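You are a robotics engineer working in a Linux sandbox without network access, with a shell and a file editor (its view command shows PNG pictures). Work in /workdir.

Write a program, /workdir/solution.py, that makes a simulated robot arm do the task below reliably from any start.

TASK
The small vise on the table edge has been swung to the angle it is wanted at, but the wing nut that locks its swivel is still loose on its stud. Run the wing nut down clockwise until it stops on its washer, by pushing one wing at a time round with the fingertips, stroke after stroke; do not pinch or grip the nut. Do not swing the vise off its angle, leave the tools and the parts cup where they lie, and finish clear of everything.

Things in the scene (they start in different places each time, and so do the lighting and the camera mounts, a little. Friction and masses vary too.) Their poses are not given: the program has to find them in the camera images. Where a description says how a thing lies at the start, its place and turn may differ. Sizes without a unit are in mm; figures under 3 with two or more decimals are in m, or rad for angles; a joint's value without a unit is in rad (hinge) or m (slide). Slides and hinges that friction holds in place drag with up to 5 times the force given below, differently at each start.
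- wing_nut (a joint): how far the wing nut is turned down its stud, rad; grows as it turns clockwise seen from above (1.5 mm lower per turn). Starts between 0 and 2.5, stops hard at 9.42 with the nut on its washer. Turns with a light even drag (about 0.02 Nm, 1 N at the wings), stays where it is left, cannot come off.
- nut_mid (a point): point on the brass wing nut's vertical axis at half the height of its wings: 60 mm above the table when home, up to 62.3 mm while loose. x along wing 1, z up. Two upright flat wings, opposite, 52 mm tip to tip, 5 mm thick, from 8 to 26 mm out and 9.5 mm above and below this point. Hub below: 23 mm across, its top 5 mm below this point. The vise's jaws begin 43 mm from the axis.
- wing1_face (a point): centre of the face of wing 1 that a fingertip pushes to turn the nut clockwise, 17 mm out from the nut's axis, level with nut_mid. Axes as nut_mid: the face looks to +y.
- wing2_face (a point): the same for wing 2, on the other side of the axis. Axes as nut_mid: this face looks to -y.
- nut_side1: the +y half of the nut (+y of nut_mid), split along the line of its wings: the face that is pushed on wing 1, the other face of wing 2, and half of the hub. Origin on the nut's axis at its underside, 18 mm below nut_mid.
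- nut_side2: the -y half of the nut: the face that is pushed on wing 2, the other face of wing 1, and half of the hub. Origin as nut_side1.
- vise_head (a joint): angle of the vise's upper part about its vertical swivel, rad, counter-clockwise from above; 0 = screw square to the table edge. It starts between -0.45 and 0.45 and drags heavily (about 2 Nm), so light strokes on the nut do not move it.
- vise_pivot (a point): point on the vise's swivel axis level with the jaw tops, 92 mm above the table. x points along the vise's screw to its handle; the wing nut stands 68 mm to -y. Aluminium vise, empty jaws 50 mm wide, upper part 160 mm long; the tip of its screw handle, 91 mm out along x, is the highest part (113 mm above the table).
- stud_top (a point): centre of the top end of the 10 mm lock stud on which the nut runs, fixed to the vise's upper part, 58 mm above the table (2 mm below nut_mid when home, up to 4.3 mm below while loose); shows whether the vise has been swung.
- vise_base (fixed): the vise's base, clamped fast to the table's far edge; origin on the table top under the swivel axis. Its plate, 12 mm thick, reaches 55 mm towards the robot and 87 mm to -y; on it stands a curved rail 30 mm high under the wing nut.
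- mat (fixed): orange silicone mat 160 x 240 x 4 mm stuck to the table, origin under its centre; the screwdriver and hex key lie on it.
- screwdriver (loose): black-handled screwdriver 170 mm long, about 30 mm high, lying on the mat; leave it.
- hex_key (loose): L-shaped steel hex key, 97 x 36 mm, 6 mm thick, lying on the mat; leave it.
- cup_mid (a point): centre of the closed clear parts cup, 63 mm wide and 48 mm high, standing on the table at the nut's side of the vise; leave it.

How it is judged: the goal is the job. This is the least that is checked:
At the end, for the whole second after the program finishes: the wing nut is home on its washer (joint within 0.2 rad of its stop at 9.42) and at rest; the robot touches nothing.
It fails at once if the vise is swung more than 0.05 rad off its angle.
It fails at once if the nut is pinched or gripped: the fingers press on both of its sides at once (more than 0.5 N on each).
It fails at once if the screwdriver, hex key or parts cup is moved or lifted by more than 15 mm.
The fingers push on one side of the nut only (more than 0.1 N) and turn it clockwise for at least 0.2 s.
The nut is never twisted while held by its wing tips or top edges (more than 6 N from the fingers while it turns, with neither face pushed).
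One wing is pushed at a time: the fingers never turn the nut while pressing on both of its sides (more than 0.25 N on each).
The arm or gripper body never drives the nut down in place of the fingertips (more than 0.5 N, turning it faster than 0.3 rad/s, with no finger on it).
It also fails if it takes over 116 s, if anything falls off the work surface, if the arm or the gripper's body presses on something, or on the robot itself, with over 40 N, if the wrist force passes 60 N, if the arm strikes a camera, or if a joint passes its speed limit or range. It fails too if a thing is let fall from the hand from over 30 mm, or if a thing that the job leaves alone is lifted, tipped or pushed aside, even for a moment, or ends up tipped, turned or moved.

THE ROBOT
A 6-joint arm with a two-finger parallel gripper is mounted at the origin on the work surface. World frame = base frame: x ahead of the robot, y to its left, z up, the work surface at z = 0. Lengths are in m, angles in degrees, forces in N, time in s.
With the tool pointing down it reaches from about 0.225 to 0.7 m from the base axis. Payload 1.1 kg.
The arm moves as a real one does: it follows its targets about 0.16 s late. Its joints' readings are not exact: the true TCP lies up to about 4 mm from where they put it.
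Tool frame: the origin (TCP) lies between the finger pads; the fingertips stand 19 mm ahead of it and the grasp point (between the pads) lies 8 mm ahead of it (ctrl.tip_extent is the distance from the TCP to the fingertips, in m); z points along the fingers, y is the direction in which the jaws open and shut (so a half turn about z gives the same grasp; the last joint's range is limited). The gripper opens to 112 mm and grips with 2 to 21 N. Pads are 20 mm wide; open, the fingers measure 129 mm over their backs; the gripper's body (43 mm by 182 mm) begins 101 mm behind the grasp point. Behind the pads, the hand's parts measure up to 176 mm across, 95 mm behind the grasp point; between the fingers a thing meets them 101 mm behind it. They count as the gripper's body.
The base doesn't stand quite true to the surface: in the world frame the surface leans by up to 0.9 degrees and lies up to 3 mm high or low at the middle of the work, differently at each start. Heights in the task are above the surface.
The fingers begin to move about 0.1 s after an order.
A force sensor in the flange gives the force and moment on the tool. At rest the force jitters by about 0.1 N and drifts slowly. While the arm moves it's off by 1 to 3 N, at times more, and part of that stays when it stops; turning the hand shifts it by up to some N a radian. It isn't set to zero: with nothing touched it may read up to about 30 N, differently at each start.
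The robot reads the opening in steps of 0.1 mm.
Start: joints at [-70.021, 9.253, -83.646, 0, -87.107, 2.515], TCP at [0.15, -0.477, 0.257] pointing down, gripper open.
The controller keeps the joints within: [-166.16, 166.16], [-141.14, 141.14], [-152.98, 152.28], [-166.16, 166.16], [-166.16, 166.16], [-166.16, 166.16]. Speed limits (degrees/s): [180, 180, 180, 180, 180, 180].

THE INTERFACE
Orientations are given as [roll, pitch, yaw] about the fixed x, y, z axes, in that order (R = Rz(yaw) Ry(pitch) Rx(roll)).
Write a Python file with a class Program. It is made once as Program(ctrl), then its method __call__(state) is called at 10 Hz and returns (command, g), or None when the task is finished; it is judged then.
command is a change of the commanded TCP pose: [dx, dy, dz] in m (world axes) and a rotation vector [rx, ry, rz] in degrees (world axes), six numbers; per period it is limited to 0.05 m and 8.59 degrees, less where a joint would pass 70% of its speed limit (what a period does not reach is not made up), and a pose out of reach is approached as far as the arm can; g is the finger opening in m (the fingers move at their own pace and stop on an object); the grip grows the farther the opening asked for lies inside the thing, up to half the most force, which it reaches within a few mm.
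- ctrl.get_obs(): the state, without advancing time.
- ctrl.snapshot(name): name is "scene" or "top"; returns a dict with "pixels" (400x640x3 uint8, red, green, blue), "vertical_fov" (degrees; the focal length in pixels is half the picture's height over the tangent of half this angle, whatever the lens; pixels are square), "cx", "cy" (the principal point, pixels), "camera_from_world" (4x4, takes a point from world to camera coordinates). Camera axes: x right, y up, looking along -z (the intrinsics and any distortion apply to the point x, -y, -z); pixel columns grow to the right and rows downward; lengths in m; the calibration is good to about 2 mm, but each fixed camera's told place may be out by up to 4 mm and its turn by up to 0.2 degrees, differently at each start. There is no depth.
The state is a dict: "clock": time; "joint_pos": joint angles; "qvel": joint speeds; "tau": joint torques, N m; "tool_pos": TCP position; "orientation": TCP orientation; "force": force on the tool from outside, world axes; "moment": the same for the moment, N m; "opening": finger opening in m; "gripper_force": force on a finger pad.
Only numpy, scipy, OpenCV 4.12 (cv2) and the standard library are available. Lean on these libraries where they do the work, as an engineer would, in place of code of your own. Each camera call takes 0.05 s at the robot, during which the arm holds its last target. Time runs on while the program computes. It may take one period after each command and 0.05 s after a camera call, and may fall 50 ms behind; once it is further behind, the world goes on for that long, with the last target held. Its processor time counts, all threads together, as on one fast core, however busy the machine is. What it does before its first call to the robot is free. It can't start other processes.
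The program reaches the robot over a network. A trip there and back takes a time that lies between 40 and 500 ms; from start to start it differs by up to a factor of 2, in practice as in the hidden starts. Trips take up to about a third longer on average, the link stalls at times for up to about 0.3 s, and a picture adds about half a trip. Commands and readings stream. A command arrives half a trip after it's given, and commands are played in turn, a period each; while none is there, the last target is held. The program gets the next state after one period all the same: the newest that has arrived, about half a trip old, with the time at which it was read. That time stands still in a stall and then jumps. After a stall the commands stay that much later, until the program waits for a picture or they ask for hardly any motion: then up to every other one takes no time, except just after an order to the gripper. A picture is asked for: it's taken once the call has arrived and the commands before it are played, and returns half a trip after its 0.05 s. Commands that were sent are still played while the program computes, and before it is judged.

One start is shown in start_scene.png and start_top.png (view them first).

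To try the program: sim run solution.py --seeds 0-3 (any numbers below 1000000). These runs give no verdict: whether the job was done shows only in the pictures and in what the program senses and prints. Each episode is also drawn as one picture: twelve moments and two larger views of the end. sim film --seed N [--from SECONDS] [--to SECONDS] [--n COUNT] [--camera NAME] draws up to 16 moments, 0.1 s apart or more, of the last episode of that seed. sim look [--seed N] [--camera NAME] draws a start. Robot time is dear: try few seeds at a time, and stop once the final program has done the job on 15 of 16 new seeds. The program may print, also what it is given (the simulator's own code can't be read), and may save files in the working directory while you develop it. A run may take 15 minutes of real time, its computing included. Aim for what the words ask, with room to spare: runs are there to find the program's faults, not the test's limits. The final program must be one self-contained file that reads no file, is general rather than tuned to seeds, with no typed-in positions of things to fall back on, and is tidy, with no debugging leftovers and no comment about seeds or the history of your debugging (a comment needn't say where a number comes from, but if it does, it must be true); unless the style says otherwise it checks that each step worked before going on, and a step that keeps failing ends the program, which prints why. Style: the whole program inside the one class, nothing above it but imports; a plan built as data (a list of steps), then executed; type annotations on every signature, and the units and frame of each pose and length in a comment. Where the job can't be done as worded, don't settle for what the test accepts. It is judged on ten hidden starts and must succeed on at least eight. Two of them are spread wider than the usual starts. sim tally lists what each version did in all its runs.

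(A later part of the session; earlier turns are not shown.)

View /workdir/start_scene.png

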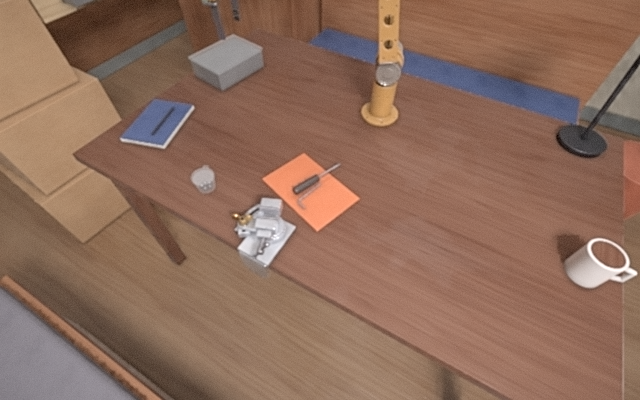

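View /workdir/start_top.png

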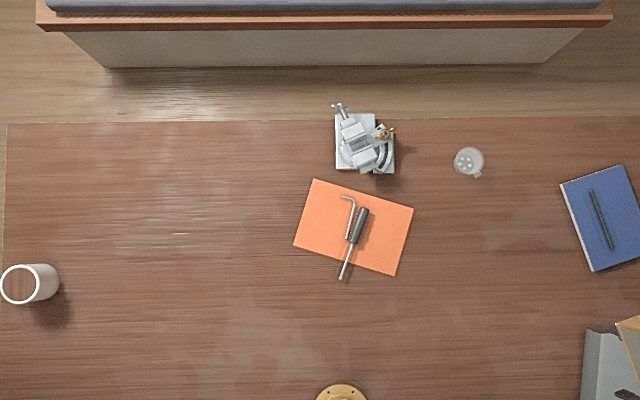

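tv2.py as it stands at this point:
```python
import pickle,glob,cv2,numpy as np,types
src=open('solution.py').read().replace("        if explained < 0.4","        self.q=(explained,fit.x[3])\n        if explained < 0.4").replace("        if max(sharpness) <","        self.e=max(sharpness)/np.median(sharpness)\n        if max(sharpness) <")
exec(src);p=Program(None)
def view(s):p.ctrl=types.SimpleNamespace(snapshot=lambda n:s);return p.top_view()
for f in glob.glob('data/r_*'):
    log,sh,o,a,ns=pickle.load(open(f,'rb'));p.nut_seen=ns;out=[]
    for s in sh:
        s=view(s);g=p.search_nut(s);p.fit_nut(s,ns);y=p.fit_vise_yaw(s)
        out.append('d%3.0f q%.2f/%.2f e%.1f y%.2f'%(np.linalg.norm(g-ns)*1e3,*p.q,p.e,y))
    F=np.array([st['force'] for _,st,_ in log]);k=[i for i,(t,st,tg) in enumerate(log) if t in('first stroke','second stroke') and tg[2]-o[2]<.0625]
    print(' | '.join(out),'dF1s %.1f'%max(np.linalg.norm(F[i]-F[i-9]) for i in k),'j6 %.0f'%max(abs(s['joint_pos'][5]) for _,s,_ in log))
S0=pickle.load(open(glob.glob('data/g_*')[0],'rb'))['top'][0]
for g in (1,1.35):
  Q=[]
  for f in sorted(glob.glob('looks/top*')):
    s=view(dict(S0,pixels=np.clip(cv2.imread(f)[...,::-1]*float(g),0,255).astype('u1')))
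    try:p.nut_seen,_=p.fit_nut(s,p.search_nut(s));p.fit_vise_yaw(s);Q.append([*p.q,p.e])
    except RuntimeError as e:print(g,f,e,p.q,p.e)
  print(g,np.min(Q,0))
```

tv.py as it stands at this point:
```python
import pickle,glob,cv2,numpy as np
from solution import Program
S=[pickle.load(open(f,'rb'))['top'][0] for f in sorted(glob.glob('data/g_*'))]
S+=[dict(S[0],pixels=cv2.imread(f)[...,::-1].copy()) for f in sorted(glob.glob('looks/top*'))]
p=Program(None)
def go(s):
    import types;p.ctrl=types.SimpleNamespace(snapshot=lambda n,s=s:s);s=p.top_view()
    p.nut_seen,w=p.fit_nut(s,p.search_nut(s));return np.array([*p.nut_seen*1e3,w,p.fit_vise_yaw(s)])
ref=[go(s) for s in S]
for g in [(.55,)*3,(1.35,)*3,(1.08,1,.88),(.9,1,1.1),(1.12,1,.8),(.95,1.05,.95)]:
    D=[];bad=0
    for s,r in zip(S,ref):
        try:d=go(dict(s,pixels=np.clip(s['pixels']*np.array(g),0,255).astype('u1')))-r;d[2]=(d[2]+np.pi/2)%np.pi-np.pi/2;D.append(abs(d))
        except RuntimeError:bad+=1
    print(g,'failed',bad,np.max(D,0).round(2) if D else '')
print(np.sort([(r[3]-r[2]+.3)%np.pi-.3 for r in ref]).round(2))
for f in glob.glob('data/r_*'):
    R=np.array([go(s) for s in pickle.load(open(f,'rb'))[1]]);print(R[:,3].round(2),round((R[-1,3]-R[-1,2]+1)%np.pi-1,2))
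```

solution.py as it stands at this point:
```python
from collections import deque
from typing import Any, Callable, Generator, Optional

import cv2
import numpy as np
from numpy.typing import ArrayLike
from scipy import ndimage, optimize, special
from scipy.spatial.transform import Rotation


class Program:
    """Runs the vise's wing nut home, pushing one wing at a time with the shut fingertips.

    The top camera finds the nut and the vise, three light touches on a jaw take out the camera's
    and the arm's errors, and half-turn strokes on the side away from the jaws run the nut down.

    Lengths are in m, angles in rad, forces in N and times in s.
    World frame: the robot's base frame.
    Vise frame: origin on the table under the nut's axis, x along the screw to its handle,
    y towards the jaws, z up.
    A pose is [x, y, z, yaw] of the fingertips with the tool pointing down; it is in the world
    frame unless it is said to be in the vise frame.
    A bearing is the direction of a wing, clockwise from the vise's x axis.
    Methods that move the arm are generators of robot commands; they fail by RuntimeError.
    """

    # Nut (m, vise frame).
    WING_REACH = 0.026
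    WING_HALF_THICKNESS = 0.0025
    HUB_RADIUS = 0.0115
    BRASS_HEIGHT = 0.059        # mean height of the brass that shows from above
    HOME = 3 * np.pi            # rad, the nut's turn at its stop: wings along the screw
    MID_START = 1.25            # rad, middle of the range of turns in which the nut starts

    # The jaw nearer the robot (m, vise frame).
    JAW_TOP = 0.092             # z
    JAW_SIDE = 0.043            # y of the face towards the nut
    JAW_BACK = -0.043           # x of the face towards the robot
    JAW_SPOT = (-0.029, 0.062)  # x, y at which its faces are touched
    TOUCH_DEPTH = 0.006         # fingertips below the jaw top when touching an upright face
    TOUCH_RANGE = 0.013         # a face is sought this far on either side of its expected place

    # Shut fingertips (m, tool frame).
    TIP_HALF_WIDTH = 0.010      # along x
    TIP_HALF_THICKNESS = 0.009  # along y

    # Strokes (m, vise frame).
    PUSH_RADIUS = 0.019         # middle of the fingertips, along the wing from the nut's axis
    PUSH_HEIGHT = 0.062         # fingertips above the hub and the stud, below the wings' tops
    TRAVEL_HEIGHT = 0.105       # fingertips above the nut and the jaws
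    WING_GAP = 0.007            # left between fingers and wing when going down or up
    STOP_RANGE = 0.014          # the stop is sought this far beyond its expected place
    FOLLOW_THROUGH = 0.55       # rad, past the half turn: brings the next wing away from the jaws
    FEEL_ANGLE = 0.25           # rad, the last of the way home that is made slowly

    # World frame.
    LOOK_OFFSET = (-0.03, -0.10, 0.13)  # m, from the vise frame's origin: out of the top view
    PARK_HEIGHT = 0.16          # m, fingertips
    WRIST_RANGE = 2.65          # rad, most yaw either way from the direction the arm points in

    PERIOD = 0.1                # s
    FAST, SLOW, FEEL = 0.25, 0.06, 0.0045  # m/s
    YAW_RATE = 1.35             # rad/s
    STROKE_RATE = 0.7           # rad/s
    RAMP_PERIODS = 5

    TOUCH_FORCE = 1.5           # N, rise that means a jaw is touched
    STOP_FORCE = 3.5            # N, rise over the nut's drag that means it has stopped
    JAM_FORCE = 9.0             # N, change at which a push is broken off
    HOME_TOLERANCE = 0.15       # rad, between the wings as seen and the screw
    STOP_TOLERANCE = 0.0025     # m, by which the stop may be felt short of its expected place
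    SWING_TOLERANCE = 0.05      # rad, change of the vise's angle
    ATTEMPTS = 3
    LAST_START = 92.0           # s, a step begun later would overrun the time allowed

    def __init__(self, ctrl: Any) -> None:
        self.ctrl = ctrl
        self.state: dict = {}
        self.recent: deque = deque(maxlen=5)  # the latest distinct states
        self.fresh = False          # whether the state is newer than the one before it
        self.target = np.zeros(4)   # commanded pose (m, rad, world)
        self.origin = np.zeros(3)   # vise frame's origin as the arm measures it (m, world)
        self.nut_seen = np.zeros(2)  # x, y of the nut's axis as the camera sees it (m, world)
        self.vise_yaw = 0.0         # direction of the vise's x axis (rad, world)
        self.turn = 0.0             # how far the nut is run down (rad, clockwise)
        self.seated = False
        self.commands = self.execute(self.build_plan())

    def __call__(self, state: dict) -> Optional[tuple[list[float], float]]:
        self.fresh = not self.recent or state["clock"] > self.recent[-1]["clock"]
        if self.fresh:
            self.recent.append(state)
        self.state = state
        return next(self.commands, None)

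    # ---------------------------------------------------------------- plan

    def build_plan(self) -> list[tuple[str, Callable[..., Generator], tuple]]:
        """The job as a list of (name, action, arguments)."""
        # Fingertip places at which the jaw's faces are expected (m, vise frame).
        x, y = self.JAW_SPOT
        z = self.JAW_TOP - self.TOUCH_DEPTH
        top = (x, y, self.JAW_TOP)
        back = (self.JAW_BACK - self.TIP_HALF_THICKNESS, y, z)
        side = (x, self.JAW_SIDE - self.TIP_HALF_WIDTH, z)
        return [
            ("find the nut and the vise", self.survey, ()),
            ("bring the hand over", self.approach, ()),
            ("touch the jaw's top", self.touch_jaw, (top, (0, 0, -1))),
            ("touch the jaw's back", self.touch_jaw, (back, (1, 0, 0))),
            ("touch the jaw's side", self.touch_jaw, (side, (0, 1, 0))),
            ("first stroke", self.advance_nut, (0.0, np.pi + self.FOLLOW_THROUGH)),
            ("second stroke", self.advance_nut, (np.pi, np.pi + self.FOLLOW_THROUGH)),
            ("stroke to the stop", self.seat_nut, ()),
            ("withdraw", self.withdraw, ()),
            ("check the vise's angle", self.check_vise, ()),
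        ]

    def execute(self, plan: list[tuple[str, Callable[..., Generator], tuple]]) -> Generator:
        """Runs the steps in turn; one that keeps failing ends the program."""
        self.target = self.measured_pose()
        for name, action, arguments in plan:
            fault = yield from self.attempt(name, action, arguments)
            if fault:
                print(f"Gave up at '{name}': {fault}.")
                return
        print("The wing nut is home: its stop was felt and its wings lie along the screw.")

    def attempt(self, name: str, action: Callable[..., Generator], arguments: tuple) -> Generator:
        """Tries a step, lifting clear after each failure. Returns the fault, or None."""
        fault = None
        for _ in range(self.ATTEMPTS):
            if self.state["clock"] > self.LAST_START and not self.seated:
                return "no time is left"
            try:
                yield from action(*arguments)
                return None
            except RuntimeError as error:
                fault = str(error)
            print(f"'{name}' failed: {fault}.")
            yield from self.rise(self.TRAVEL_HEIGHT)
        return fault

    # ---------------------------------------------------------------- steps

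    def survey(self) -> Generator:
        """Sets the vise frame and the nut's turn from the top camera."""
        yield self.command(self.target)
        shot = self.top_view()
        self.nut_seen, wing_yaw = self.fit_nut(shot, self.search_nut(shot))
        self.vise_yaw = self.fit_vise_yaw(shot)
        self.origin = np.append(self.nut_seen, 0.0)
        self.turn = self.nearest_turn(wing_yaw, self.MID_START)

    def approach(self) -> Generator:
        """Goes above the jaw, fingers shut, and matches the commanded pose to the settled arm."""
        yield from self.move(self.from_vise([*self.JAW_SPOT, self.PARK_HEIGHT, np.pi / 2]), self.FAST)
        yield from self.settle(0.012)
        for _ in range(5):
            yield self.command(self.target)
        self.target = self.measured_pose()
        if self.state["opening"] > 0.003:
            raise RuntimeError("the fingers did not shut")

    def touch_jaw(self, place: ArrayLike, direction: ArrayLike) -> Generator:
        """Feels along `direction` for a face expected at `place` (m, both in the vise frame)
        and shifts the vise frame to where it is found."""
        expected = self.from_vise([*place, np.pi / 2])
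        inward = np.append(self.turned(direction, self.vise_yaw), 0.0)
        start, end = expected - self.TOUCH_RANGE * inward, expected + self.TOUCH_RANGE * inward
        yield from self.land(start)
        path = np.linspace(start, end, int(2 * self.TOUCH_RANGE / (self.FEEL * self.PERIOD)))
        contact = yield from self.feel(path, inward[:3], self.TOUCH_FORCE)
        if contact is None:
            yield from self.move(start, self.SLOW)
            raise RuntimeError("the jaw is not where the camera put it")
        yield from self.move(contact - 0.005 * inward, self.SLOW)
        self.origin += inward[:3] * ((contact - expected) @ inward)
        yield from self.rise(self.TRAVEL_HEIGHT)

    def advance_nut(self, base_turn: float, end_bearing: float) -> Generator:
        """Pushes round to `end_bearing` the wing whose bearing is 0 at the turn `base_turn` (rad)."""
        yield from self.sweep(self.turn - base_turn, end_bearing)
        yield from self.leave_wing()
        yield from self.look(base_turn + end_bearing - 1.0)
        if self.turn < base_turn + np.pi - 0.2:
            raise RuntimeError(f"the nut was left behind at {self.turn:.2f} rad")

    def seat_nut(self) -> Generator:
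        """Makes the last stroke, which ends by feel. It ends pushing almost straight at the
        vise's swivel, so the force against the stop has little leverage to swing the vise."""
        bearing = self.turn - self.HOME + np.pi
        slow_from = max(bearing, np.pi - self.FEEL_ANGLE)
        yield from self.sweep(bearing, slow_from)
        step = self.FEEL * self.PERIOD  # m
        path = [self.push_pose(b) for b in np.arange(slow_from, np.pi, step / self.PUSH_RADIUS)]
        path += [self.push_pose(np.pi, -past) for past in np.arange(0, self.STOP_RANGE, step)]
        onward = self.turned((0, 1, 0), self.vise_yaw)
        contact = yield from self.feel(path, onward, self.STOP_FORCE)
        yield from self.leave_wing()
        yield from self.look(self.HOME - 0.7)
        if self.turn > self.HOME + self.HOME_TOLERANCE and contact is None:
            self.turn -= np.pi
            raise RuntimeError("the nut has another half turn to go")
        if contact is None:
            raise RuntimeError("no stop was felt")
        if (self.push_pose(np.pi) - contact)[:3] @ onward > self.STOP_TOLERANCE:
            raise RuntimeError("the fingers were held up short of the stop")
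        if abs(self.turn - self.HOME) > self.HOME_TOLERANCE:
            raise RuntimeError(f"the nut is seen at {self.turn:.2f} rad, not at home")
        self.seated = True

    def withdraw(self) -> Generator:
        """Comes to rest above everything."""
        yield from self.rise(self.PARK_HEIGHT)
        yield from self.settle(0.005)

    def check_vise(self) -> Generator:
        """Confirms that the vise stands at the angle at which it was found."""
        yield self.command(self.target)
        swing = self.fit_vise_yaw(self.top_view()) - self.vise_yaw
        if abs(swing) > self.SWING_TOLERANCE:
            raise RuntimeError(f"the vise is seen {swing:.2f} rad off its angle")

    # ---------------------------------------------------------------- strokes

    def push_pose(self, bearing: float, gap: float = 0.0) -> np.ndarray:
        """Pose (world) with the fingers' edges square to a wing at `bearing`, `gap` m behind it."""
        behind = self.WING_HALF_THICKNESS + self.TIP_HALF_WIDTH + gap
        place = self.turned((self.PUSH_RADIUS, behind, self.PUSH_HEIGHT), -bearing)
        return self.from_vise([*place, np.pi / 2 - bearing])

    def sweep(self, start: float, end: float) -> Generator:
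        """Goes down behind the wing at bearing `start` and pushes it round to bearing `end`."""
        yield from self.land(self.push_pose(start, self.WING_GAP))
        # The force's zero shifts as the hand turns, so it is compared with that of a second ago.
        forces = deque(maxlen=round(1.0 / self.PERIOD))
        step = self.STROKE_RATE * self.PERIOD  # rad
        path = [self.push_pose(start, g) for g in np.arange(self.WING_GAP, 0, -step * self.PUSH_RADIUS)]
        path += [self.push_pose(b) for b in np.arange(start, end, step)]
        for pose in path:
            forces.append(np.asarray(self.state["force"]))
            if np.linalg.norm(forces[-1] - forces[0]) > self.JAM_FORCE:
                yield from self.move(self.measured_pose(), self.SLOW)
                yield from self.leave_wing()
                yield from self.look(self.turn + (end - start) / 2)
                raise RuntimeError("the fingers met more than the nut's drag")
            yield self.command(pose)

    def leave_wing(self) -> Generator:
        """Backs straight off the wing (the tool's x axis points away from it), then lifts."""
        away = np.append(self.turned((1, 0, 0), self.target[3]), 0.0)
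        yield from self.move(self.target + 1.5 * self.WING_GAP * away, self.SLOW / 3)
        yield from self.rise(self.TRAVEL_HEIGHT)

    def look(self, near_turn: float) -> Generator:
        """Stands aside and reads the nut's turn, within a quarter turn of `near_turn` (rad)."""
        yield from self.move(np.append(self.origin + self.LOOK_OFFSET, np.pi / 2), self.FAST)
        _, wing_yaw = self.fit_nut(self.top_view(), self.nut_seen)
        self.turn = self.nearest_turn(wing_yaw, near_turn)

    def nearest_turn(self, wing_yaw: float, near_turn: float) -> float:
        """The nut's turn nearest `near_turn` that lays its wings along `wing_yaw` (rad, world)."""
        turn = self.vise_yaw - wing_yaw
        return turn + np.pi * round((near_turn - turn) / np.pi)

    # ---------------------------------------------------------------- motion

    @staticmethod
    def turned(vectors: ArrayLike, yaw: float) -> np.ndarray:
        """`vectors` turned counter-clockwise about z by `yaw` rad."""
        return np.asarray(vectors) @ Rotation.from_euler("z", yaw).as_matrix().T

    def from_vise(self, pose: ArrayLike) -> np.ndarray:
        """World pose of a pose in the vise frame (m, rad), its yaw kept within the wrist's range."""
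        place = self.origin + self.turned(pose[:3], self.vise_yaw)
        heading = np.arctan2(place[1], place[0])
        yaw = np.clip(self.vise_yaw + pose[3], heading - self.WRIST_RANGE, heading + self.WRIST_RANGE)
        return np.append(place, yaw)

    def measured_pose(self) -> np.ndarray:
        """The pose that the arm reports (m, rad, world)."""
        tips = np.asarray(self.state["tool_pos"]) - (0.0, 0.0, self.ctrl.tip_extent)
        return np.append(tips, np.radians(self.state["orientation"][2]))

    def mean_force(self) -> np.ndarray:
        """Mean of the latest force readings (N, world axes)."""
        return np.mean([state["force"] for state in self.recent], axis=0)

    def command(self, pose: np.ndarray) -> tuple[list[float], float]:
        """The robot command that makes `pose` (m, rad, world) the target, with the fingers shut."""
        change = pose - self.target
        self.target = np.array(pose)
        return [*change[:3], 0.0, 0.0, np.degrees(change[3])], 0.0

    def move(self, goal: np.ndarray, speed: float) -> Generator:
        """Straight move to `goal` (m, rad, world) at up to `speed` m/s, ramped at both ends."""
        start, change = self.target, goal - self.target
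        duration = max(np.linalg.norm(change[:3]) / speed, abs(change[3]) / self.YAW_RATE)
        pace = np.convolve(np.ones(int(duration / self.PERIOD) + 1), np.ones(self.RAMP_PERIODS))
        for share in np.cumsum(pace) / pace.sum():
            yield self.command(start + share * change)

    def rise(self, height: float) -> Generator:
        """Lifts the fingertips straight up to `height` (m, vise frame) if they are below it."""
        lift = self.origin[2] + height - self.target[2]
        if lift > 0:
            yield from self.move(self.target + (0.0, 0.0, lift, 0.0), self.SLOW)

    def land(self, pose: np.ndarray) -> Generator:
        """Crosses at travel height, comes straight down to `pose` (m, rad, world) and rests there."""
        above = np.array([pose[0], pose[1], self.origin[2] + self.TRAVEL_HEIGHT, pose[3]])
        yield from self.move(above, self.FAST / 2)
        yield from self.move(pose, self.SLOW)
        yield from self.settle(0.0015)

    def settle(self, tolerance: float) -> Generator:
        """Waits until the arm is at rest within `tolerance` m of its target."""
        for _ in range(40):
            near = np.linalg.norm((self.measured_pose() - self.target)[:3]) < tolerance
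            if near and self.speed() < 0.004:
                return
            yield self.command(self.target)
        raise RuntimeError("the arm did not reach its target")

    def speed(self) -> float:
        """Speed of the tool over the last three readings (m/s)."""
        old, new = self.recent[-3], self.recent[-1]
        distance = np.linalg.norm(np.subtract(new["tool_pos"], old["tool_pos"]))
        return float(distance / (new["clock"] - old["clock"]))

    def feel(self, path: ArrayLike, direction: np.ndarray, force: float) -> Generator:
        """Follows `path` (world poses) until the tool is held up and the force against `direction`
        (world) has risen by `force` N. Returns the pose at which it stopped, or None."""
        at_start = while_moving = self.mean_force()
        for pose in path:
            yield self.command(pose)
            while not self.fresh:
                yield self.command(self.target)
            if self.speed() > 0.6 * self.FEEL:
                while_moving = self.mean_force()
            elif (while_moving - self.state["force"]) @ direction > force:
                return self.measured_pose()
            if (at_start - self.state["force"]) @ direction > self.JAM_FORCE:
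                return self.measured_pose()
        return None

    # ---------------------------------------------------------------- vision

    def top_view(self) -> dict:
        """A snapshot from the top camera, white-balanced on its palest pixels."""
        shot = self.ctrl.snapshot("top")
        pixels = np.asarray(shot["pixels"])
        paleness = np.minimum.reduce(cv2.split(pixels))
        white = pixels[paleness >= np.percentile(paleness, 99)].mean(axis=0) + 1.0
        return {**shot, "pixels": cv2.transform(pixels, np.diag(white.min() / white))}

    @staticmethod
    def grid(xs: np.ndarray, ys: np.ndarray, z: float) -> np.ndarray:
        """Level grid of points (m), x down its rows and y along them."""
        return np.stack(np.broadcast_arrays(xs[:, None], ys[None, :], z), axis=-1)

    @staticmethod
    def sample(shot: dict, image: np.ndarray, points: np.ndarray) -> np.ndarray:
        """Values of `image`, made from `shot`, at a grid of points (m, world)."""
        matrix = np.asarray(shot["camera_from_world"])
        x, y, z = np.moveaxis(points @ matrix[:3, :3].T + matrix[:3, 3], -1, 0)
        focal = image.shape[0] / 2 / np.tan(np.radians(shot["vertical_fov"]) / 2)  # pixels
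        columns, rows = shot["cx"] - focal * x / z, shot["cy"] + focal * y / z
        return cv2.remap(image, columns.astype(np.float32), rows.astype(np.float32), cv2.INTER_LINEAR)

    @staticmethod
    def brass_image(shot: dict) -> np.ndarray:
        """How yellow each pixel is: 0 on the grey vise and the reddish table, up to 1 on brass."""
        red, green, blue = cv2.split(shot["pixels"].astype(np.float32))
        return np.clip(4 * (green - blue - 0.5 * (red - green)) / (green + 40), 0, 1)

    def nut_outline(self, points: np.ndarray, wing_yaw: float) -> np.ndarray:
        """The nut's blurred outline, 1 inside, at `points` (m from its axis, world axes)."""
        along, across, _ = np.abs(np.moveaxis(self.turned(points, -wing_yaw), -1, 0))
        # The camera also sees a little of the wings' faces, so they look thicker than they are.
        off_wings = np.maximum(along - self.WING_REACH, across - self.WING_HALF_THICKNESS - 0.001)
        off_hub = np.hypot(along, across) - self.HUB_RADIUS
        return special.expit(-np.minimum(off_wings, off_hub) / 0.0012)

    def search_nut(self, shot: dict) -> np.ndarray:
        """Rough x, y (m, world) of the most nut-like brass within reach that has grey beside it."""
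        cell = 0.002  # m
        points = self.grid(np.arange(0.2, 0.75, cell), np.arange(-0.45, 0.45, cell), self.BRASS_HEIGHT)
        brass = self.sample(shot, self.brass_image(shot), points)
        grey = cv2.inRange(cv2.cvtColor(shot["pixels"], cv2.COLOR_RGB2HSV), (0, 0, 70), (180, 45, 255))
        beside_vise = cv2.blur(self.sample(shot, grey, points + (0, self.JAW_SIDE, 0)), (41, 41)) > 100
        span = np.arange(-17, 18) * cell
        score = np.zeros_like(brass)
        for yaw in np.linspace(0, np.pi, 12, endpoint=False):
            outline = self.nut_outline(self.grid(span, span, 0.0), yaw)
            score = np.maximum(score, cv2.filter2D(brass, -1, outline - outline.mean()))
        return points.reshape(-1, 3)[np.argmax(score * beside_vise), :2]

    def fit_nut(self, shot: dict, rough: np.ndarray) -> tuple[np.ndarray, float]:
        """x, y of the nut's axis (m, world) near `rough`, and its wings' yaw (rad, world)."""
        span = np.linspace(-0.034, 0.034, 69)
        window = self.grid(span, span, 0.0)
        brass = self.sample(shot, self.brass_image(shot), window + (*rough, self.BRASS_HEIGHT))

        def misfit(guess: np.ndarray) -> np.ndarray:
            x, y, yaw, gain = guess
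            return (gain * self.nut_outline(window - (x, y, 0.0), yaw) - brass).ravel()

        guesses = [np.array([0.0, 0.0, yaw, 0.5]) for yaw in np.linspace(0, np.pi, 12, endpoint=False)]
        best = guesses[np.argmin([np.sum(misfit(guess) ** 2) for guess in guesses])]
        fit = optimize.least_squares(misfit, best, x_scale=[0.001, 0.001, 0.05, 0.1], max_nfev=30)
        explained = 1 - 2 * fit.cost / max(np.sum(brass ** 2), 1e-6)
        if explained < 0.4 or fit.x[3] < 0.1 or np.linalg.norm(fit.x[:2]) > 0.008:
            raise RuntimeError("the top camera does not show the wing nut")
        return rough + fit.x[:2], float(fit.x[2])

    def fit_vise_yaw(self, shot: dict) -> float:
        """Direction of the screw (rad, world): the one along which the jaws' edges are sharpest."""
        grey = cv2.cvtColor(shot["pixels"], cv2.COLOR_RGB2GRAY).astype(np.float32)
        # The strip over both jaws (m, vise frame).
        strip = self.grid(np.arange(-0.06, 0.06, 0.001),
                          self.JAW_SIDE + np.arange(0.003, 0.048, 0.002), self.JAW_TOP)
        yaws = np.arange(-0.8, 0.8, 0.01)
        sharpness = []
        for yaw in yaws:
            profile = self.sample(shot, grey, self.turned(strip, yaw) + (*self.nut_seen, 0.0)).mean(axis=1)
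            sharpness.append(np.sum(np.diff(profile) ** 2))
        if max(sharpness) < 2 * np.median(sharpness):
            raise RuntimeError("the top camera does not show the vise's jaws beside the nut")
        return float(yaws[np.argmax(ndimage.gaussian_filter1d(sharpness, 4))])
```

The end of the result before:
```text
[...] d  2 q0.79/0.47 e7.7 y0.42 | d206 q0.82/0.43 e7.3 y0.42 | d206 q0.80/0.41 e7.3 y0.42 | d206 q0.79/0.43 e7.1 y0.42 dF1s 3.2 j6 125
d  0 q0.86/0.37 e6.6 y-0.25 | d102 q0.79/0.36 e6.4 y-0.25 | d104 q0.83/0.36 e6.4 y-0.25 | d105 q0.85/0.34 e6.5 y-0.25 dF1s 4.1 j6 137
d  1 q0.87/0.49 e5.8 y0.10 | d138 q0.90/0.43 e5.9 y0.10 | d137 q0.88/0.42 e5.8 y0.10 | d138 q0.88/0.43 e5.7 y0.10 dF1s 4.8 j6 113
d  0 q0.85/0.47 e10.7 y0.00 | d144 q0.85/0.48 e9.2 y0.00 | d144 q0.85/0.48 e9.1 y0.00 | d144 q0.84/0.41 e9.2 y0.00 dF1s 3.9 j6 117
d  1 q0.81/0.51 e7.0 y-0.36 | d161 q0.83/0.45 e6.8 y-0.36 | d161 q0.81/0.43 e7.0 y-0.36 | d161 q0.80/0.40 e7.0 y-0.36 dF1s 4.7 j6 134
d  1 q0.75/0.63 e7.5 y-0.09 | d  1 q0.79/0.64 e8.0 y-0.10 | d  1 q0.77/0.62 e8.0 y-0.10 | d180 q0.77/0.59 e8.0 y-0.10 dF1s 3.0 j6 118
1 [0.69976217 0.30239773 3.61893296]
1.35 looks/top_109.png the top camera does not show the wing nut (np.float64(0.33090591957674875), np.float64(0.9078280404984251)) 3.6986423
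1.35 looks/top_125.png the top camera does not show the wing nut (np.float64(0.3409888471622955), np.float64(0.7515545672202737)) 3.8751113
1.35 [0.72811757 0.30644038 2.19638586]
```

```bash
cd /workdir; python3 - <<'E'
s=open('solution.py').read()
a=s[s.index("        span = np.arange(-17, 18) * cell"):s.index("        return points.reshape(-1, 3)")]
s=s.replace(a,"""        half = 17  # cells from the template's middle to its edge
        span = np.arange(-half, half + 1) * cell
        padded, score = np.pad(brass, half), np.zeros_like(brass)
        for yaw in np.linspace(0, np.pi, 12, endpoint=False):
            outline = self.nut_outline(self.grid(span, span, 0.0), yaw).astype(np.float32)
            score = np.maximum(score, cv2.matchTemplate(padded, outline, cv2.TM_CCOEFF_NORMED))
        on_brass = cv2.blur(brass, (9, 9)) > 0.08
""").replace("score * beside_vise)","score * on_brass * beside_vise)")
open('solution.py','w').write(s)
E
python3 tv2.py; python3 tv.py
```

```text
d  2 q0.79/0.55 e3.9 y-0.40 | d  1 q0.80/0.51 e4.0 y-0.40 | d  1 q0.80/0.54 e3.9 y-0.40 | d  1 q0.78/0.53 e3.9 y-0.40 dF1s 4.9 j6 152
d  1 q0.85/0.45 e5.4 y-0.22 | d  1 q0.82/0.45 e5.4 y-0.22 | d  1 q0.80/0.43 e5.4 y-0.22 | d  2 q0.80/0.43 e5.4 y-0.22 dF1s 2.7 j6 134
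d  1 q0.81/0.50 e5.2 y0.09 | d  4 q0.84/0.42 e6.8 y0.10 | d  4 q0.83/0.40 e6.9 y0.09 | d  1 q0.82/0.40 e7.0 y0.10 dF1s 4.3 j6 110
d  2 q0.79/0.47 e7.7 y0.42 | d  2 q0.82/0.43 e7.3 y0.42 | d  2 q0.80/0.41 e7.3 y0.42 | d  2 q0.79/0.43 e7.1 y0.42 dF1s 3.2 j6 125
d  0 q0.86/0.37 e6.6 y-0.25 | d  2 q0.79/0.36 e6.4 y-0.25 | d  2 q0.83/0.36 e6.4 y-0.25 | d  2 q0.85/0.34 e6.5 y-0.25 dF1s 4.1 j6 137
d  1 q0.87/0.49 e5.8 y0.10 | d  3 q0.90/0.43 e5.9 y0.10 | d  3 q0.88/0.42 e5.8 y0.10 | d  3 q0.88/0.43 e5.7 y0.10 dF1s 4.8 j6 113
d  0 q0.85/0.47 e10.7 y0.00 | d  0 q0.85/0.48 e9.2 y0.00 | d  0 q0.85/0.48 e9.1 y0.00 | d  0 q0.84/0.41 e9.2 y0.00 dF1s 3.9 j6 117
d  1 q0.81/0.51 e7.0 y-0.36 | d  2 q0.83/0.45 e6.8 y-0.36 | d  5 q0.81/0.43 e7.0 y-0.36 | d  3 q0.80/0.40 e7.0 y-0.36 dF1s 4.7 j6 134
d  1 q0.75/0.63 e7.5 y-0.09 | d  1 q0.79/0.64 e8.0 y-0.10 | d  1 q0.77/0.62 e8.0 y-0.10 | d  1 q0.77/0.59 e8.0 y-0.10 dF1s 3.0 j6 118
1 [0.69582436 0.30239773 3.61893296]
1.35 [0.67398842 0.30644038 2.19638586]
(0.55, 0.55, 0.55) failed 0 [0.83 0.64 0.07 0.01]
(1.35, 1.35, 1.35) failed 1 [1.02 0.7  0.08 0.03]
(1.08, 1, 0.88) failed 0 [0.4  0.48 0.02 0.01]
(0.9, 1, 1.1) failed 0 [0.41 1.2  0.04 0.01]
(1.12, 1, 0.8) failed 0 [0.6  0.46 0.03 0.01]
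(0.95, 1.05, 0.95) failed 0 [0.37 0.48 0.03 0.01]
[0.08 0.14 0.21 0.23 0.28 0.31 0.34 0.38 0.41 0.46 0.58 0.74 0.78 1.01
 1.09 1.17 1.21 1.45 1.55 1.57 1.65 1.82 1.96 2.02 2.02 2.08 2.11 2.16
 2.43 2.48 2.53 2.59]
[-0.4  -0.4  -0.39 -0.4 ] -0.05
[-0.22 -0.22 -0.22 -0.22] -0.07
[0.09 0.1  0.1  0.1 ] 0.08
[0.42 0.42 0.42 0.42] 0.04
[-0.25 -0.25 -0.25 -0.25] -0.02
[0.1  0.11 0.11 0.11] 0.01
[0. 0. 0. 0.] -0.04
[-0.36 -0.36 -0.35 -0.35] -0.06
[-0.09 -0.1  -0.1  -0.1 ] 0.04
```

```bash
cd /workdir; sed -i 's|print("The wing nut is home: its stop was felt and its wings lie along the screw.")|print(f"The wing nut is home: its stop was felt and it is seen at {self.turn:.2f} rad.")|' solution.py; sim run solution.py --seeds 2000-2007
```

```text
seed 2000: ran (74.83 s, 0.06 s of it while the program computed)
  peaks (forces smoothed over 0.04 s; joint_speed as a share of its limit): {'wrist_N': 8.79, 'joint_speed': 0.45}
  printed:
    The wing nut is home: its stop was felt and it is seen at 9.38 rad.
seed 2001: ran (75.48 s, 0.06 s of it while the program computed)
  peaks (forces smoothed over 0.04 s; joint_speed as a share of its limit): {'wrist_N': 9.41, 'joint_speed': 0.45}
  printed:
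    The wing nut is home: its stop was felt and it is seen at 9.51 rad.
seed 2002: ran (76.42 s, 0.05 s of it while the program computed)
  peaks (forces smoothed over 0.04 s; joint_speed as a share of its limit): {'wrist_N': 9.93, 'joint_speed': 0.45}
  printed:
    The wing nut is home: its stop was felt and it is seen at 9.33 rad.
seed 2003: ran (76.61 s, 0.05 s of it while the program computed)
  peaks (forces smoothed over 0.04 s; joint_speed as a share of its limit): {'wrist_N': 10.03, 'joint_speed': 0.46}
  printed:
    The wing nut is home: its stop was felt and it is seen at 9.38 rad.
seed 2004: ran (74.97 s, 0.05 s of it while the program computed)
  peaks (forces smoothed over 0.04 s; joint_speed as a share of its limit): {'wrist_N': 9.14, 'joint_speed': 0.45}
  printed:
    The wing nut is home: its stop was felt and it is seen at 9.49 rad.
seed 2005: ran (76.22 s)
  peaks (forces smoothed over 0.04 s; joint_speed as a share of its limit): {'wrist_N': 10.58, 'joint_speed': 0.45}
  printed:
    The wing nut is home: its stop was felt and it is seen at 9.48 rad.
seed 2006: ran (74.18 s, 0.06 s of it while the program computed)
  peaks (forces smoothed over 0.04 s; joint_speed as a share of its limit): {'wrist_N': 10.71, 'joint_speed': 0.45}
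  printed:
    The wing nut is home: its stop was felt and it is seen at 9.34 rad.
seed 2007: ran (73.44 s, 0.06 s of it while the program computed)
  peaks (forces smoothed over 0.04 s; joint_speed as a share of its limit): {'wrist_N': 9.16, 'joint_speed': 0.46}
  printed:
    The wing nut is home: its stop was felt and it is seen at 9.44 rad.
seed 2000 drawn, picture: /workdir/pics/film_22_2000.png
seed 2001 drawn, picture: /workdir/pics/film_22_2001.png
seed 2002 drawn, picture: /workdir/pics/film_22_2002.png
seed 2003 drawn, picture: /workdir/pics/film_22_2003.png
seed 2004 drawn, picture: /workdir/pics/film_22_2004.png
seed 2005 drawn, picture: /workdir/pics/film_22_2005.png
seed 2006 drawn, picture: /workdir/pics/film_22_2006.png
seed 2007 drawn, picture: /workdir/pics/film_22_2007.png
8 run
```

```bash
cd /workdir; sim run solution.py --seeds 2008-2015 | grep -v drawn; sim tally; python3 - <<'E'
import cv2,glob,numpy as np
T=[]
for s in range(2000,2016):
    im=cv2.imread(glob.glob('pics/film_*_%d.png'%s)[0])[740:980,150:480];im=cv2.resize(im,None,fx=1.45,fy=1.45,interpolation=cv2.INTER_CUBIC)
    cv2.putText(im,str(s),(5,20),0,.6,(0,255,255),1);T.append(im)
cv2.imwrite('a.png',np.vstack([np.hstack(T[i:i+4]) for i in range(0,16,4)]))
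E
sed -n 1,215p solution.py
```

View /workdir/a.png

```text
seed 2008: ran (75.4 s, 0.06 s of it while the program computed)
  peaks (forces smoothed over 0.04 s; joint_speed as a share of its limit): {'wrist_N': 7.87, 'joint_speed': 0.45}
  printed:
    The wing nut is home: its stop was felt and it is seen at 9.41 rad.
seed 2009: ran (75.43 s, 0.05 s of it while the program computed)
  peaks (forces smoothed over 0.04 s; joint_speed as a share of its limit): {'wrist_N': 8.04, 'joint_speed': 0.45}
  printed:
    The wing nut is home: its stop was felt and it is seen at 9.40 rad.
seed 2010: ran (75.34 s, 0.07 s of it while the program computed)
  peaks (forces smoothed over 0.04 s; joint_speed as a share of its limit): {'wrist_N': 10.44, 'joint_speed': 0.45}
  printed:
    The wing nut is home: its stop was felt and it is seen at 9.49 rad.
seed 2011: ran (74.5 s, 0.06 s of it while the program computed)
  peaks (forces smoothed over 0.04 s; joint_speed as a share of its limit): {'wrist_N': 7.96, 'joint_speed': 0.45}
  printed:
    The wing nut is home: its stop was felt and it is seen at 9.47 rad.
seed 2012: ran (85.3 s, 0.05 s of it while the program computed)
  peaks (forces smoothed over 0.04 s; joint_speed as a share of its limit): {'wrist_N': 8.53, 'joint_speed': 0.45}
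  printed:
    'stroke to the stop' failed: the nut is seen at 9.59 rad, not at home.
    The wing nut is home: its stop was felt and it is seen at 9.57 rad.
seed 2013: ran (77.18 s, 0.05 s of it while the program computed)
  peaks (forces smoothed over 0.04 s; joint_speed as a share of its limit): {'wrist_N': 9.6, 'joint_speed': 0.46}
  printed:
    The wing nut is home: its stop was felt and it is seen at 9.52 rad.
seed 2014: ran (77.94 s)
  peaks (forces smoothed over 0.04 s; joint_speed as a share of its limit): {'wrist_N': 10.38, 'joint_speed': 0.45}
  printed:
    The wing nut is home: its stop was felt and it is seen at 9.41 rad.
seed 2015: ran (78.45 s)
  peaks (forces smoothed over 0.04 s; joint_speed as a share of its limit): {'wrist_N': 9.0, 'joint_speed': 0.45}
  printed:
    The wing nut is home: its stop was felt and it is seen at 9.44 rad.
8 run
version 1, grab.py: 4 runs, on seeds 0-3; peak wrist force 0 N, highest fall 0 mm, largest shift of a thing to be left alone 0 mm
version 2, ex.py: 1 runs, on seeds 2; peak wrist force 12 N, highest fall 0 mm, largest shift of a thing to be left alone 0 mm
version 3, dev.py: 1 runs, on seeds 2; peak wrist force 10 N, highest fall 0 mm, largest shift of a thing to be left alone 0 mm
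version 4, dev.py: 4 runs, on seeds 3-6; peak wrist force 10 N, highest fall 0 mm, largest shift of a thing to be left alone 0 mm
version 5, dev.py: 4 runs, on seeds 105-108; peak wrist force 12 N, highest fall 0 mm, largest shift of a thing to be left alone 0 mm
version 6, solution.py as it stands: 16 runs, on seeds 2000-2015; peak wrist force 11 N, highest fall 0 mm, largest shift of a thing to be left alone 0 mm
from collections import deque
from typing import Any, Callable, Generator, Optional

import cv2
import numpy as np
from numpy.typing import ArrayLike
from scipy import ndimage, optimize, special
from scipy.spatial.transform import Rotation


class Program:
    """Runs the vise's wing nut home, pushing one wing at a time with the shut fingertips.

    The top camera finds the nut and the vise, three light touches on a jaw take out the camera's
    and the arm's errors, and half-turn strokes on the side away from the jaws run the nut down.

    Lengths are in m, angles in rad, forces in N and times in s.
    World frame: the robot's base frame.
    Vise frame: origin on the table under the nut's axis, x along the screw to its handle,
    y towards the jaws, z up.
    A pose is [x, y, z, yaw] of the fingertips with the tool pointing down; it is in the world
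    frame unless it is said to be in the vise frame.
    A bearing is the direction of a wing, clockwise from the vise's x axis.
    Methods that move the arm are generators of robot commands; they fail by RuntimeError.
    """

    # Nut (m, vise frame).
    WING_REACH = 0.026
    WING_HALF_THICKNESS = 0.0025
    HUB_RADIUS = 0.0115
    BRASS_HEIGHT = 0.059        # mean height of the brass that shows from above
    HOME = 3 * np.pi            # rad, the nut's turn at its stop: wings along the screw
    MID_START = 1.25            # rad, middle of the range of turns in which the nut starts

    # The jaw nearer the robot (m, vise frame).
    JAW_TOP = 0.092             # z
    JAW_SIDE = 0.043            # y of the face towards the nut
    JAW_BACK = -0.043           # x of the face towards the robot
    JAW_SPOT = (-0.029, 0.062)  # x, y at which its faces are touched
    TOUCH_DEPTH = 0.006         # fingertips below the jaw top when touching an upright face
    TOUCH_RANGE = 0.013         # a face is sought this far on either side of its expected place

    # Shut fingertips (m, tool frame).
    TIP_HALF_WIDTH = 0.010      # along x
    TIP_HALF_THICKNESS = 0.009  # along y

    # Strokes (m, vise frame).
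    PUSH_RADIUS = 0.019         # middle of the fingertips, along the wing from the nut's axis
    PUSH_HEIGHT = 0.062         # fingertips above the hub and the stud, below the wings' tops
    TRAVEL_HEIGHT = 0.105       # fingertips above the nut and the jaws
    WING_GAP = 0.007            # left between fingers and wing when going down or up
    STOP_RANGE = 0.014          # the stop is sought this far beyond its expected place
    FOLLOW_THROUGH = 0.55       # rad, past the half turn: brings the next wing away from the jaws
    FEEL_ANGLE = 0.25           # rad, the last of the way home that is made slowly

    # World frame.
    LOOK_OFFSET = (-0.03, -0.10, 0.13)  # m, from the vise frame's origin: out of the top view
    PARK_HEIGHT = 0.16          # m, fingertips
    WRIST_RANGE = 2.65          # rad, most yaw either way from the direction the arm points in

    PERIOD = 0.1                # s
    FAST, SLOW, FEEL = 0.25, 0.06, 0.0045  # m/s
    YAW_RATE = 1.35             # rad/s
    STROKE_RATE = 0.7           # rad/s
    RAMP_PERIODS = 5

    TOUCH_FORCE = 1.5           # N, rise that means a jaw is touched
    STOP_FORCE = 3.5            # N, rise over the nut's drag that means it has stopped
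    JAM_FORCE = 9.0             # N, change at which a push is broken off
    HOME_TOLERANCE = 0.15       # rad, between the wings as seen and the screw
    STOP_TOLERANCE = 0.0025     # m, by which the stop may be felt short of its expected place
    SWING_TOLERANCE = 0.05      # rad, change of the vise's angle
    ATTEMPTS = 3
    LAST_START = 92.0           # s, a step begun later would overrun the time allowed

    def __init__(self, ctrl: Any) -> None:
        self.ctrl = ctrl
        self.state: dict = {}
        self.recent: deque = deque(maxlen=5)  # the latest distinct states
        self.fresh = False          # whether the state is newer than the one before it
        self.target = np.zeros(4)   # commanded pose (m, rad, world)
        self.origin = np.zeros(3)   # vise frame's origin as the arm measures it (m, world)
        self.nut_seen = np.zeros(2)  # x, y of the nut's axis as the camera sees it (m, world)
        self.vise_yaw = 0.0         # direction of the vise's x axis (rad, world)
        self.turn = 0.0             # how far the nut is run down (rad, clockwise)
        self.seated = False
        self.commands = self.execute(self.build_plan())

    def __call__(self, state: dict) -> Optional[tuple[list[float], float]]:
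        self.fresh = not self.recent or state["clock"] > self.recent[-1]["clock"]
        if self.fresh:
            self.recent.append(state)
        self.state = state
        return next(self.commands, None)

    # ---------------------------------------------------------------- plan

    def build_plan(self) -> list[tuple[str, Callable[..., Generator], tuple]]:
        """The job as a list of (name, action, arguments)."""
        # Fingertip places at which the jaw's faces are expected (m, vise frame).
        x, y = self.JAW_SPOT
        z = self.JAW_TOP - self.TOUCH_DEPTH
        top = (x, y, self.JAW_TOP)
        back = (self.JAW_BACK - self.TIP_HALF_THICKNESS, y, z)
        side = (x, self.JAW_SIDE - self.TIP_HALF_WIDTH, z)
        return [
            ("find the nut and the vise", self.survey, ()),
            ("bring the hand over", self.approach, ()),
            ("touch the jaw's top", self.touch_jaw, (top, (0, 0, -1))),
            ("touch the jaw's back", self.touch_jaw, (back, (1, 0, 0))),
            ("touch the jaw's side", self.touch_jaw, (side, (0, 1, 0))),
            ("first stroke", self.advance_nut, (0.0, np.pi + self.FOLLOW_THROUGH)),
            ("second stroke", self.advance_nut, (np.pi, np.pi + self.FOLLOW_THROUGH)),
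            ("stroke to the stop", self.seat_nut, ()),
            ("withdraw", self.withdraw, ()),
            ("check the vise's angle", self.check_vise, ()),
        ]

    def execute(self, plan: list[tuple[str, Callable[..., Generator], tuple]]) -> Generator:
        """Runs the steps in turn; one that keeps failing ends the program."""
        self.target = self.measured_pose()
        for name, action, arguments in plan:
            fault = yield from self.attempt(name, action, arguments)
            if fault:
                print(f"Gave up at '{name}': {fault}.")
                return
        print(f"The wing nut is home: its stop was felt and it is seen at {self.turn:.2f} rad.")

    def attempt(self, name: str, action: Callable[..., Generator], arguments: tuple) -> Generator:
        """Tries a step, lifting clear after each failure. Returns the fault, or None."""
        fault = None
        for _ in range(self.ATTEMPTS):
            if self.state["clock"] > self.LAST_START and not self.seated:
                return "no time is left"
            try:
                yield from action(*arguments)
                return None
            except RuntimeError as error:
                fault = str(error)
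            print(f"'{name}' failed: {fault}.")
            yield from self.rise(self.TRAVEL_HEIGHT)
        return fault

    # ---------------------------------------------------------------- steps

    def survey(self) -> Generator:
        """Sets the vise frame and the nut's turn from the top camera."""
        yield self.command(self.target)
        shot = self.top_view()
        self.nut_seen, wing_yaw = self.fit_nut(shot, self.search_nut(shot))
        self.vise_yaw = self.fit_vise_yaw(shot)
        self.origin = np.append(self.nut_seen, 0.0)
        self.turn = self.nearest_turn(wing_yaw, self.MID_START)

    def approach(self) -> Generator:
        """Goes above the jaw, fingers shut, and matches the commanded pose to the settled arm."""
        yield from self.move(self.from_vise([*self.JAW_SPOT, self.PARK_HEIGHT, np.pi / 2]), self.FAST)
        yield from self.settle(0.012)
        for _ in range(5):
            yield self.command(self.target)
        self.target = self.measured_pose()
        if self.state["opening"] > 0.003:
            raise RuntimeError("the fingers did not shut")

    def touch_jaw(self, place: ArrayLike, direction: ArrayLike) -> Generator:
        """Feels along `direction` for a face expected at `place` (m, both in the vise frame)
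        and shifts the vise frame to where it is found."""
        expected = self.from_vise([*place, np.pi / 2])
        inward = np.append(self.turned(direction, self.vise_yaw), 0.0)
        start, end = expected - self.TOUCH_RANGE * inward, expected + self.TOUCH_RANGE * inward
        yield from self.land(start)
        path = np.linspace(start, end, int(2 * self.TOUCH_RANGE / (self.FEEL * self.PERIOD)))
        contact = yield from self.feel(path, inward[:3], self.TOUCH_FORCE)
        if contact is None:
            yield from self.move(start, self.SLOW)
            raise RuntimeError("the jaw is not where the camera put it")
        yield from self.move(contact - 0.005 * inward, self.SLOW)
        self.origin += inward[:3] * ((contact - expected) @ inward)
        yield from self.rise(self.TRAVEL_HEIGHT)

    def advance_nut(self, base_turn: float, end_bearing: float) -> Generator:
        """Pushes round to `end_bearing` the wing whose bearing is 0 at the turn `base_turn` (rad)."""
        yield from self.sweep(self.turn - base_turn, end_bearing)
        yield from self.leave_wing()
        yield from self.look(base_turn + end_bearing - 1.0)
        if self.turn < base_turn + np.pi - 0.2:
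            raise RuntimeError(f"the nut was left behind at {self.turn:.2f} rad")

    def seat_nut(self) -> Generator:
        """Makes the last stroke, which ends by feel. It ends pushing almost straight at the
        vise's swivel, so the force against the stop has little leverage to swing the vise."""
        bearing = self.turn - self.HOME + np.pi
        slow_from = max(bearing, np.pi - self.FEEL_ANGLE)
        yield from self.sweep(bearing, slow_from)
        step = self.FEEL * self.PERIOD  # m
        path = [self.push_pose(b) for b in np.arange(slow_from, np.pi, step / self.PUSH_RADIUS)]
        path += [self.push_pose(np.pi, -past) for past in np.arange(0, self.STOP_RANGE, step)]
        onward = self.turned((0, 1, 0), self.vise_yaw)
        contact = yield from self.feel(path, onward, self.STOP_FORCE)
        yield from self.leave_wing()
        yield from self.look(self.HOME - 0.7)
        if self.turn > self.HOME + self.HOME_TOLERANCE and contact is None:
            self.turn -= np.pi
            raise RuntimeError("the nut has another half turn to go")
        if contact is None:
            raise RuntimeError("no stop was felt")
        if (self.push_pose(np.pi) - contact)[:3] @ onward > self.STOP_TOLERANCE:
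            raise RuntimeError("the fingers were held up short of the stop")
        if abs(self.turn - self.HOME) > self.HOME_TOLERANCE:
            raise RuntimeError(f"the nut is seen at {self.turn:.2f} rad, not at home")
        self.seated = True

    def withdraw(self) -> Generator:
        """Comes to rest above everything."""
        yield from self.rise(self.PARK_HEIGHT)
```

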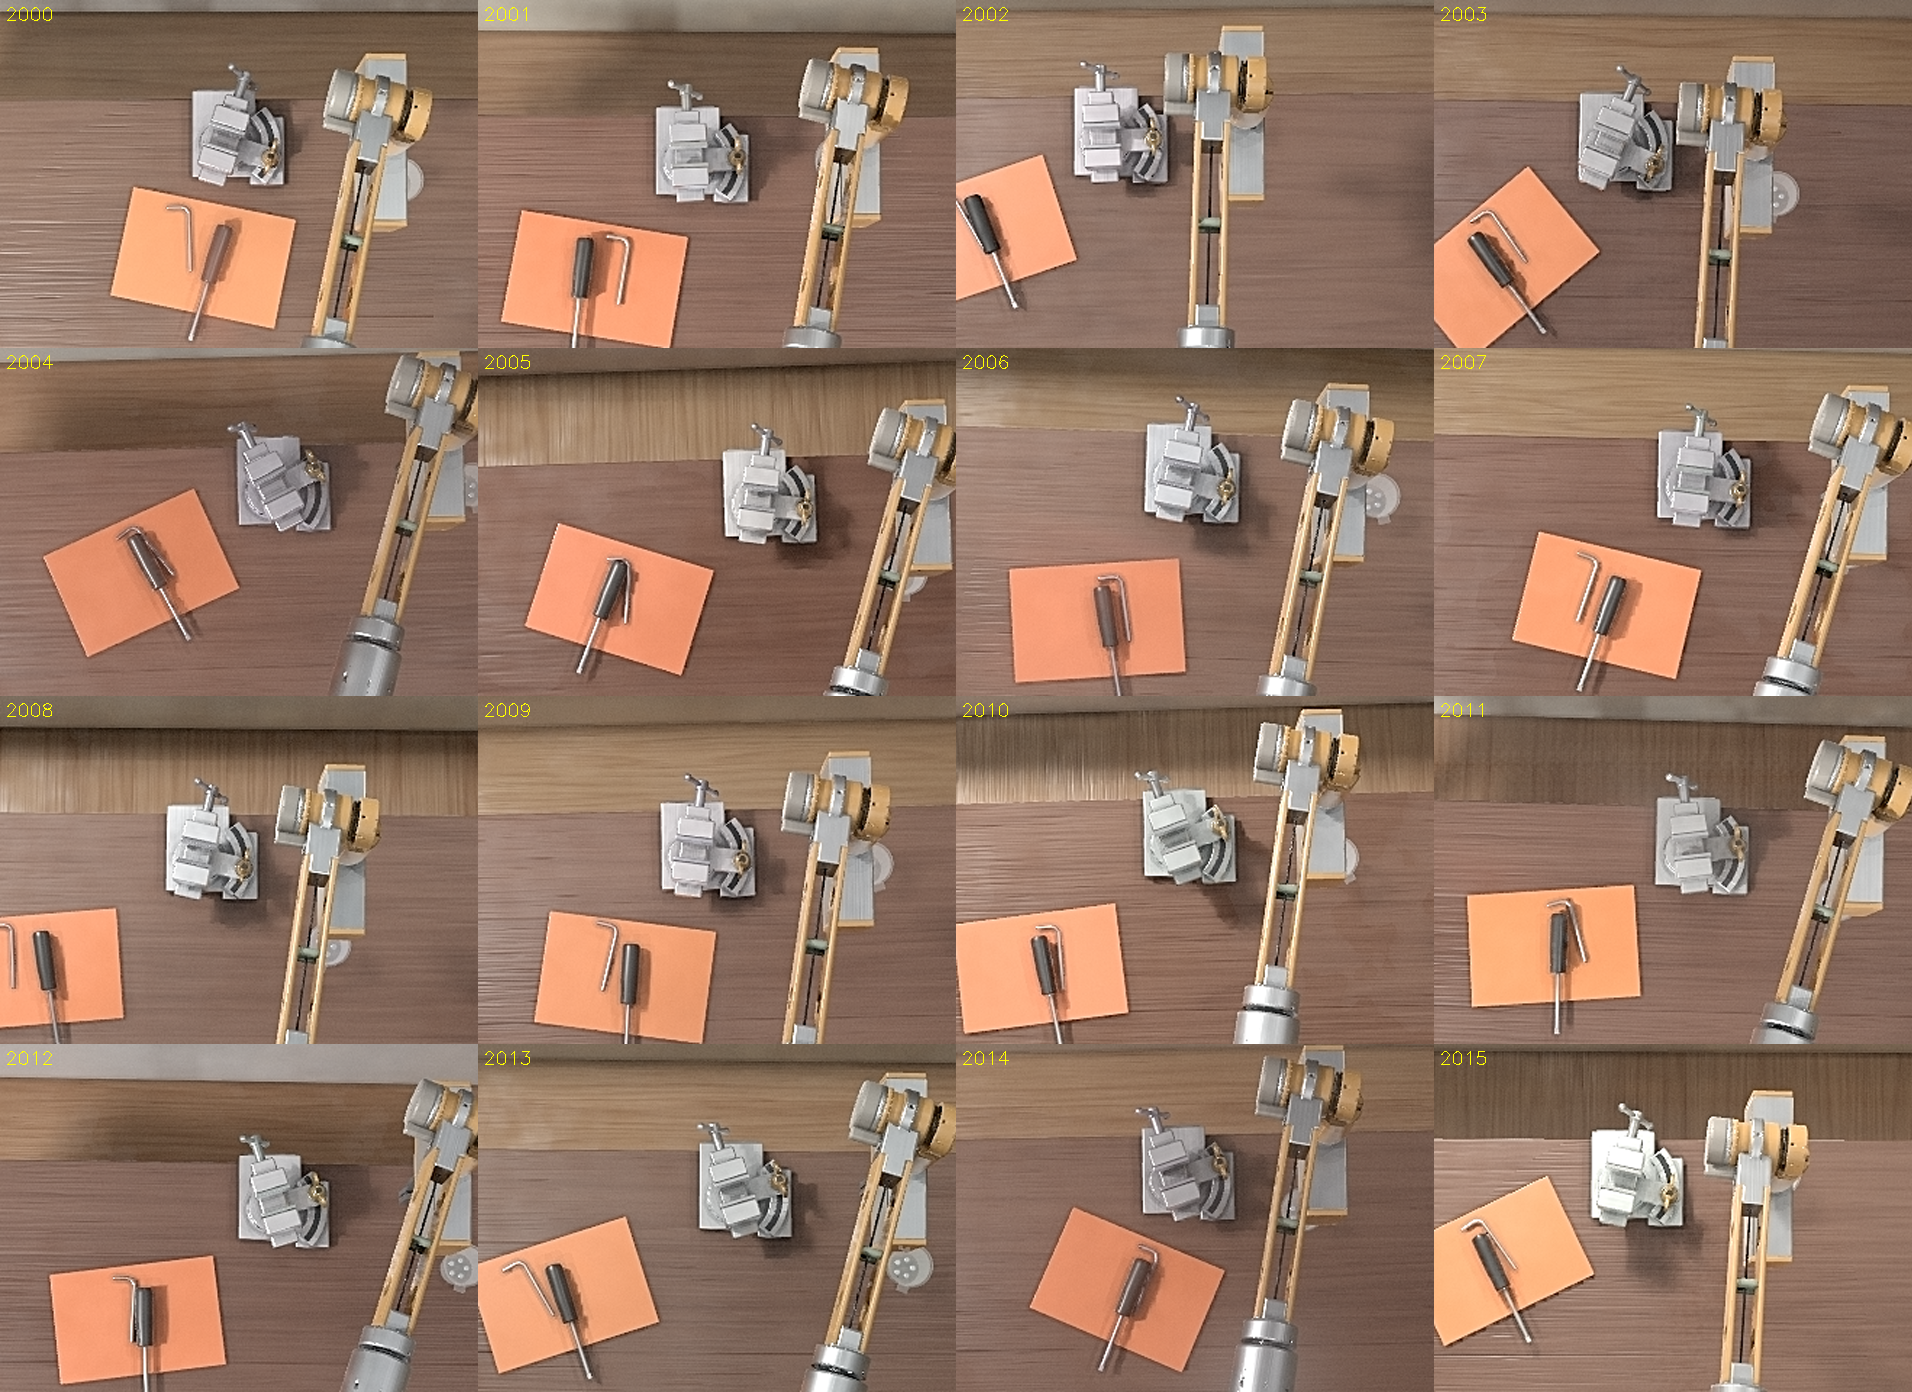

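```bash
cd /workdir; python3 - <<'E'
import pickle,glob,numpy as np
from scipy.optimize import least_squares
Q=[];P=[]
for f in glob.glob('data/r_*'):
    log,sh,o,a,ns=pickle.load(open(f,'rb'));print(o.round(3),round(a,2),'pivot',(o[:2]+.068*np.array([-np.sin(a),np.cos(a)])).round(3),'j3 max %.0f'%max(s['joint_pos'][2] for _,s,_ in log))
    for _,s,_ in log[::5]:Q.append(np.radians(s['joint_pos']));P.append(s['tool_pos'])
Q=np.array(Q);P=np.array(P);r=P[:,0]*np.cos(Q[:,0])+P[:,1]*np.sin(Q[:,0])
u=Q[:,1];v=Q[:,1]-Q[:,2]
def res(x):return np.r_[x[0]*np.sin(u)+x[1]*np.sin(v)+x[2]-r,x[0]*np.cos(u)+x[1]*np.cos(v)+x[3]-P[:,2]]
f=least_squares(res,[.4,.4,0,0]);x=f.x;print(x,np.std(f.fun))
for z in(.08,.125,.15,.18):print(z,x[2]+np.sqrt((x[0]+x[1])**2-(z-x[3])**2))
E
```

```text
[ 0.556  0.022 -0.001] -0.4 pivot [0.582 0.085] j3 max -81
[ 0.568 -0.017  0.002] -0.22 pivot [0.583 0.05 ] j3 max -79
[ 0.589 -0.087 -0.002] 0.09 pivot [ 0.583 -0.019] j3 max -75
[ 0.612 -0.133 -0.002] 0.42 pivot [ 0.584 -0.071] j3 max -67
[ 0.566 -0.016  0.   ] -0.26 pivot [0.583 0.05 ] j3 max -79
[ 0.59  -0.043  0.001] 0.1 pivot [0.583 0.025] j3 max -74
[ 0.585 -0.049 -0.002] 0.0 pivot [0.585 0.019] j3 max -76
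[ 0.558 -0.092 -0.002] -0.36 pivot [ 0.582 -0.029] j3 max -80
[ 0.579 -0.1    0.001] -0.09 pivot [ 0.585 -0.033] j3 max -75
[ 3.85638106e-01  4.38032721e-01 -3.39305698e-04 -1.00953127e-01] 0.0005771621884382248
0.08 0.8032088239332903
0.125 0.7917331753580178
0.15 0.7841708337646646
0.18 0.7739338833818757
```

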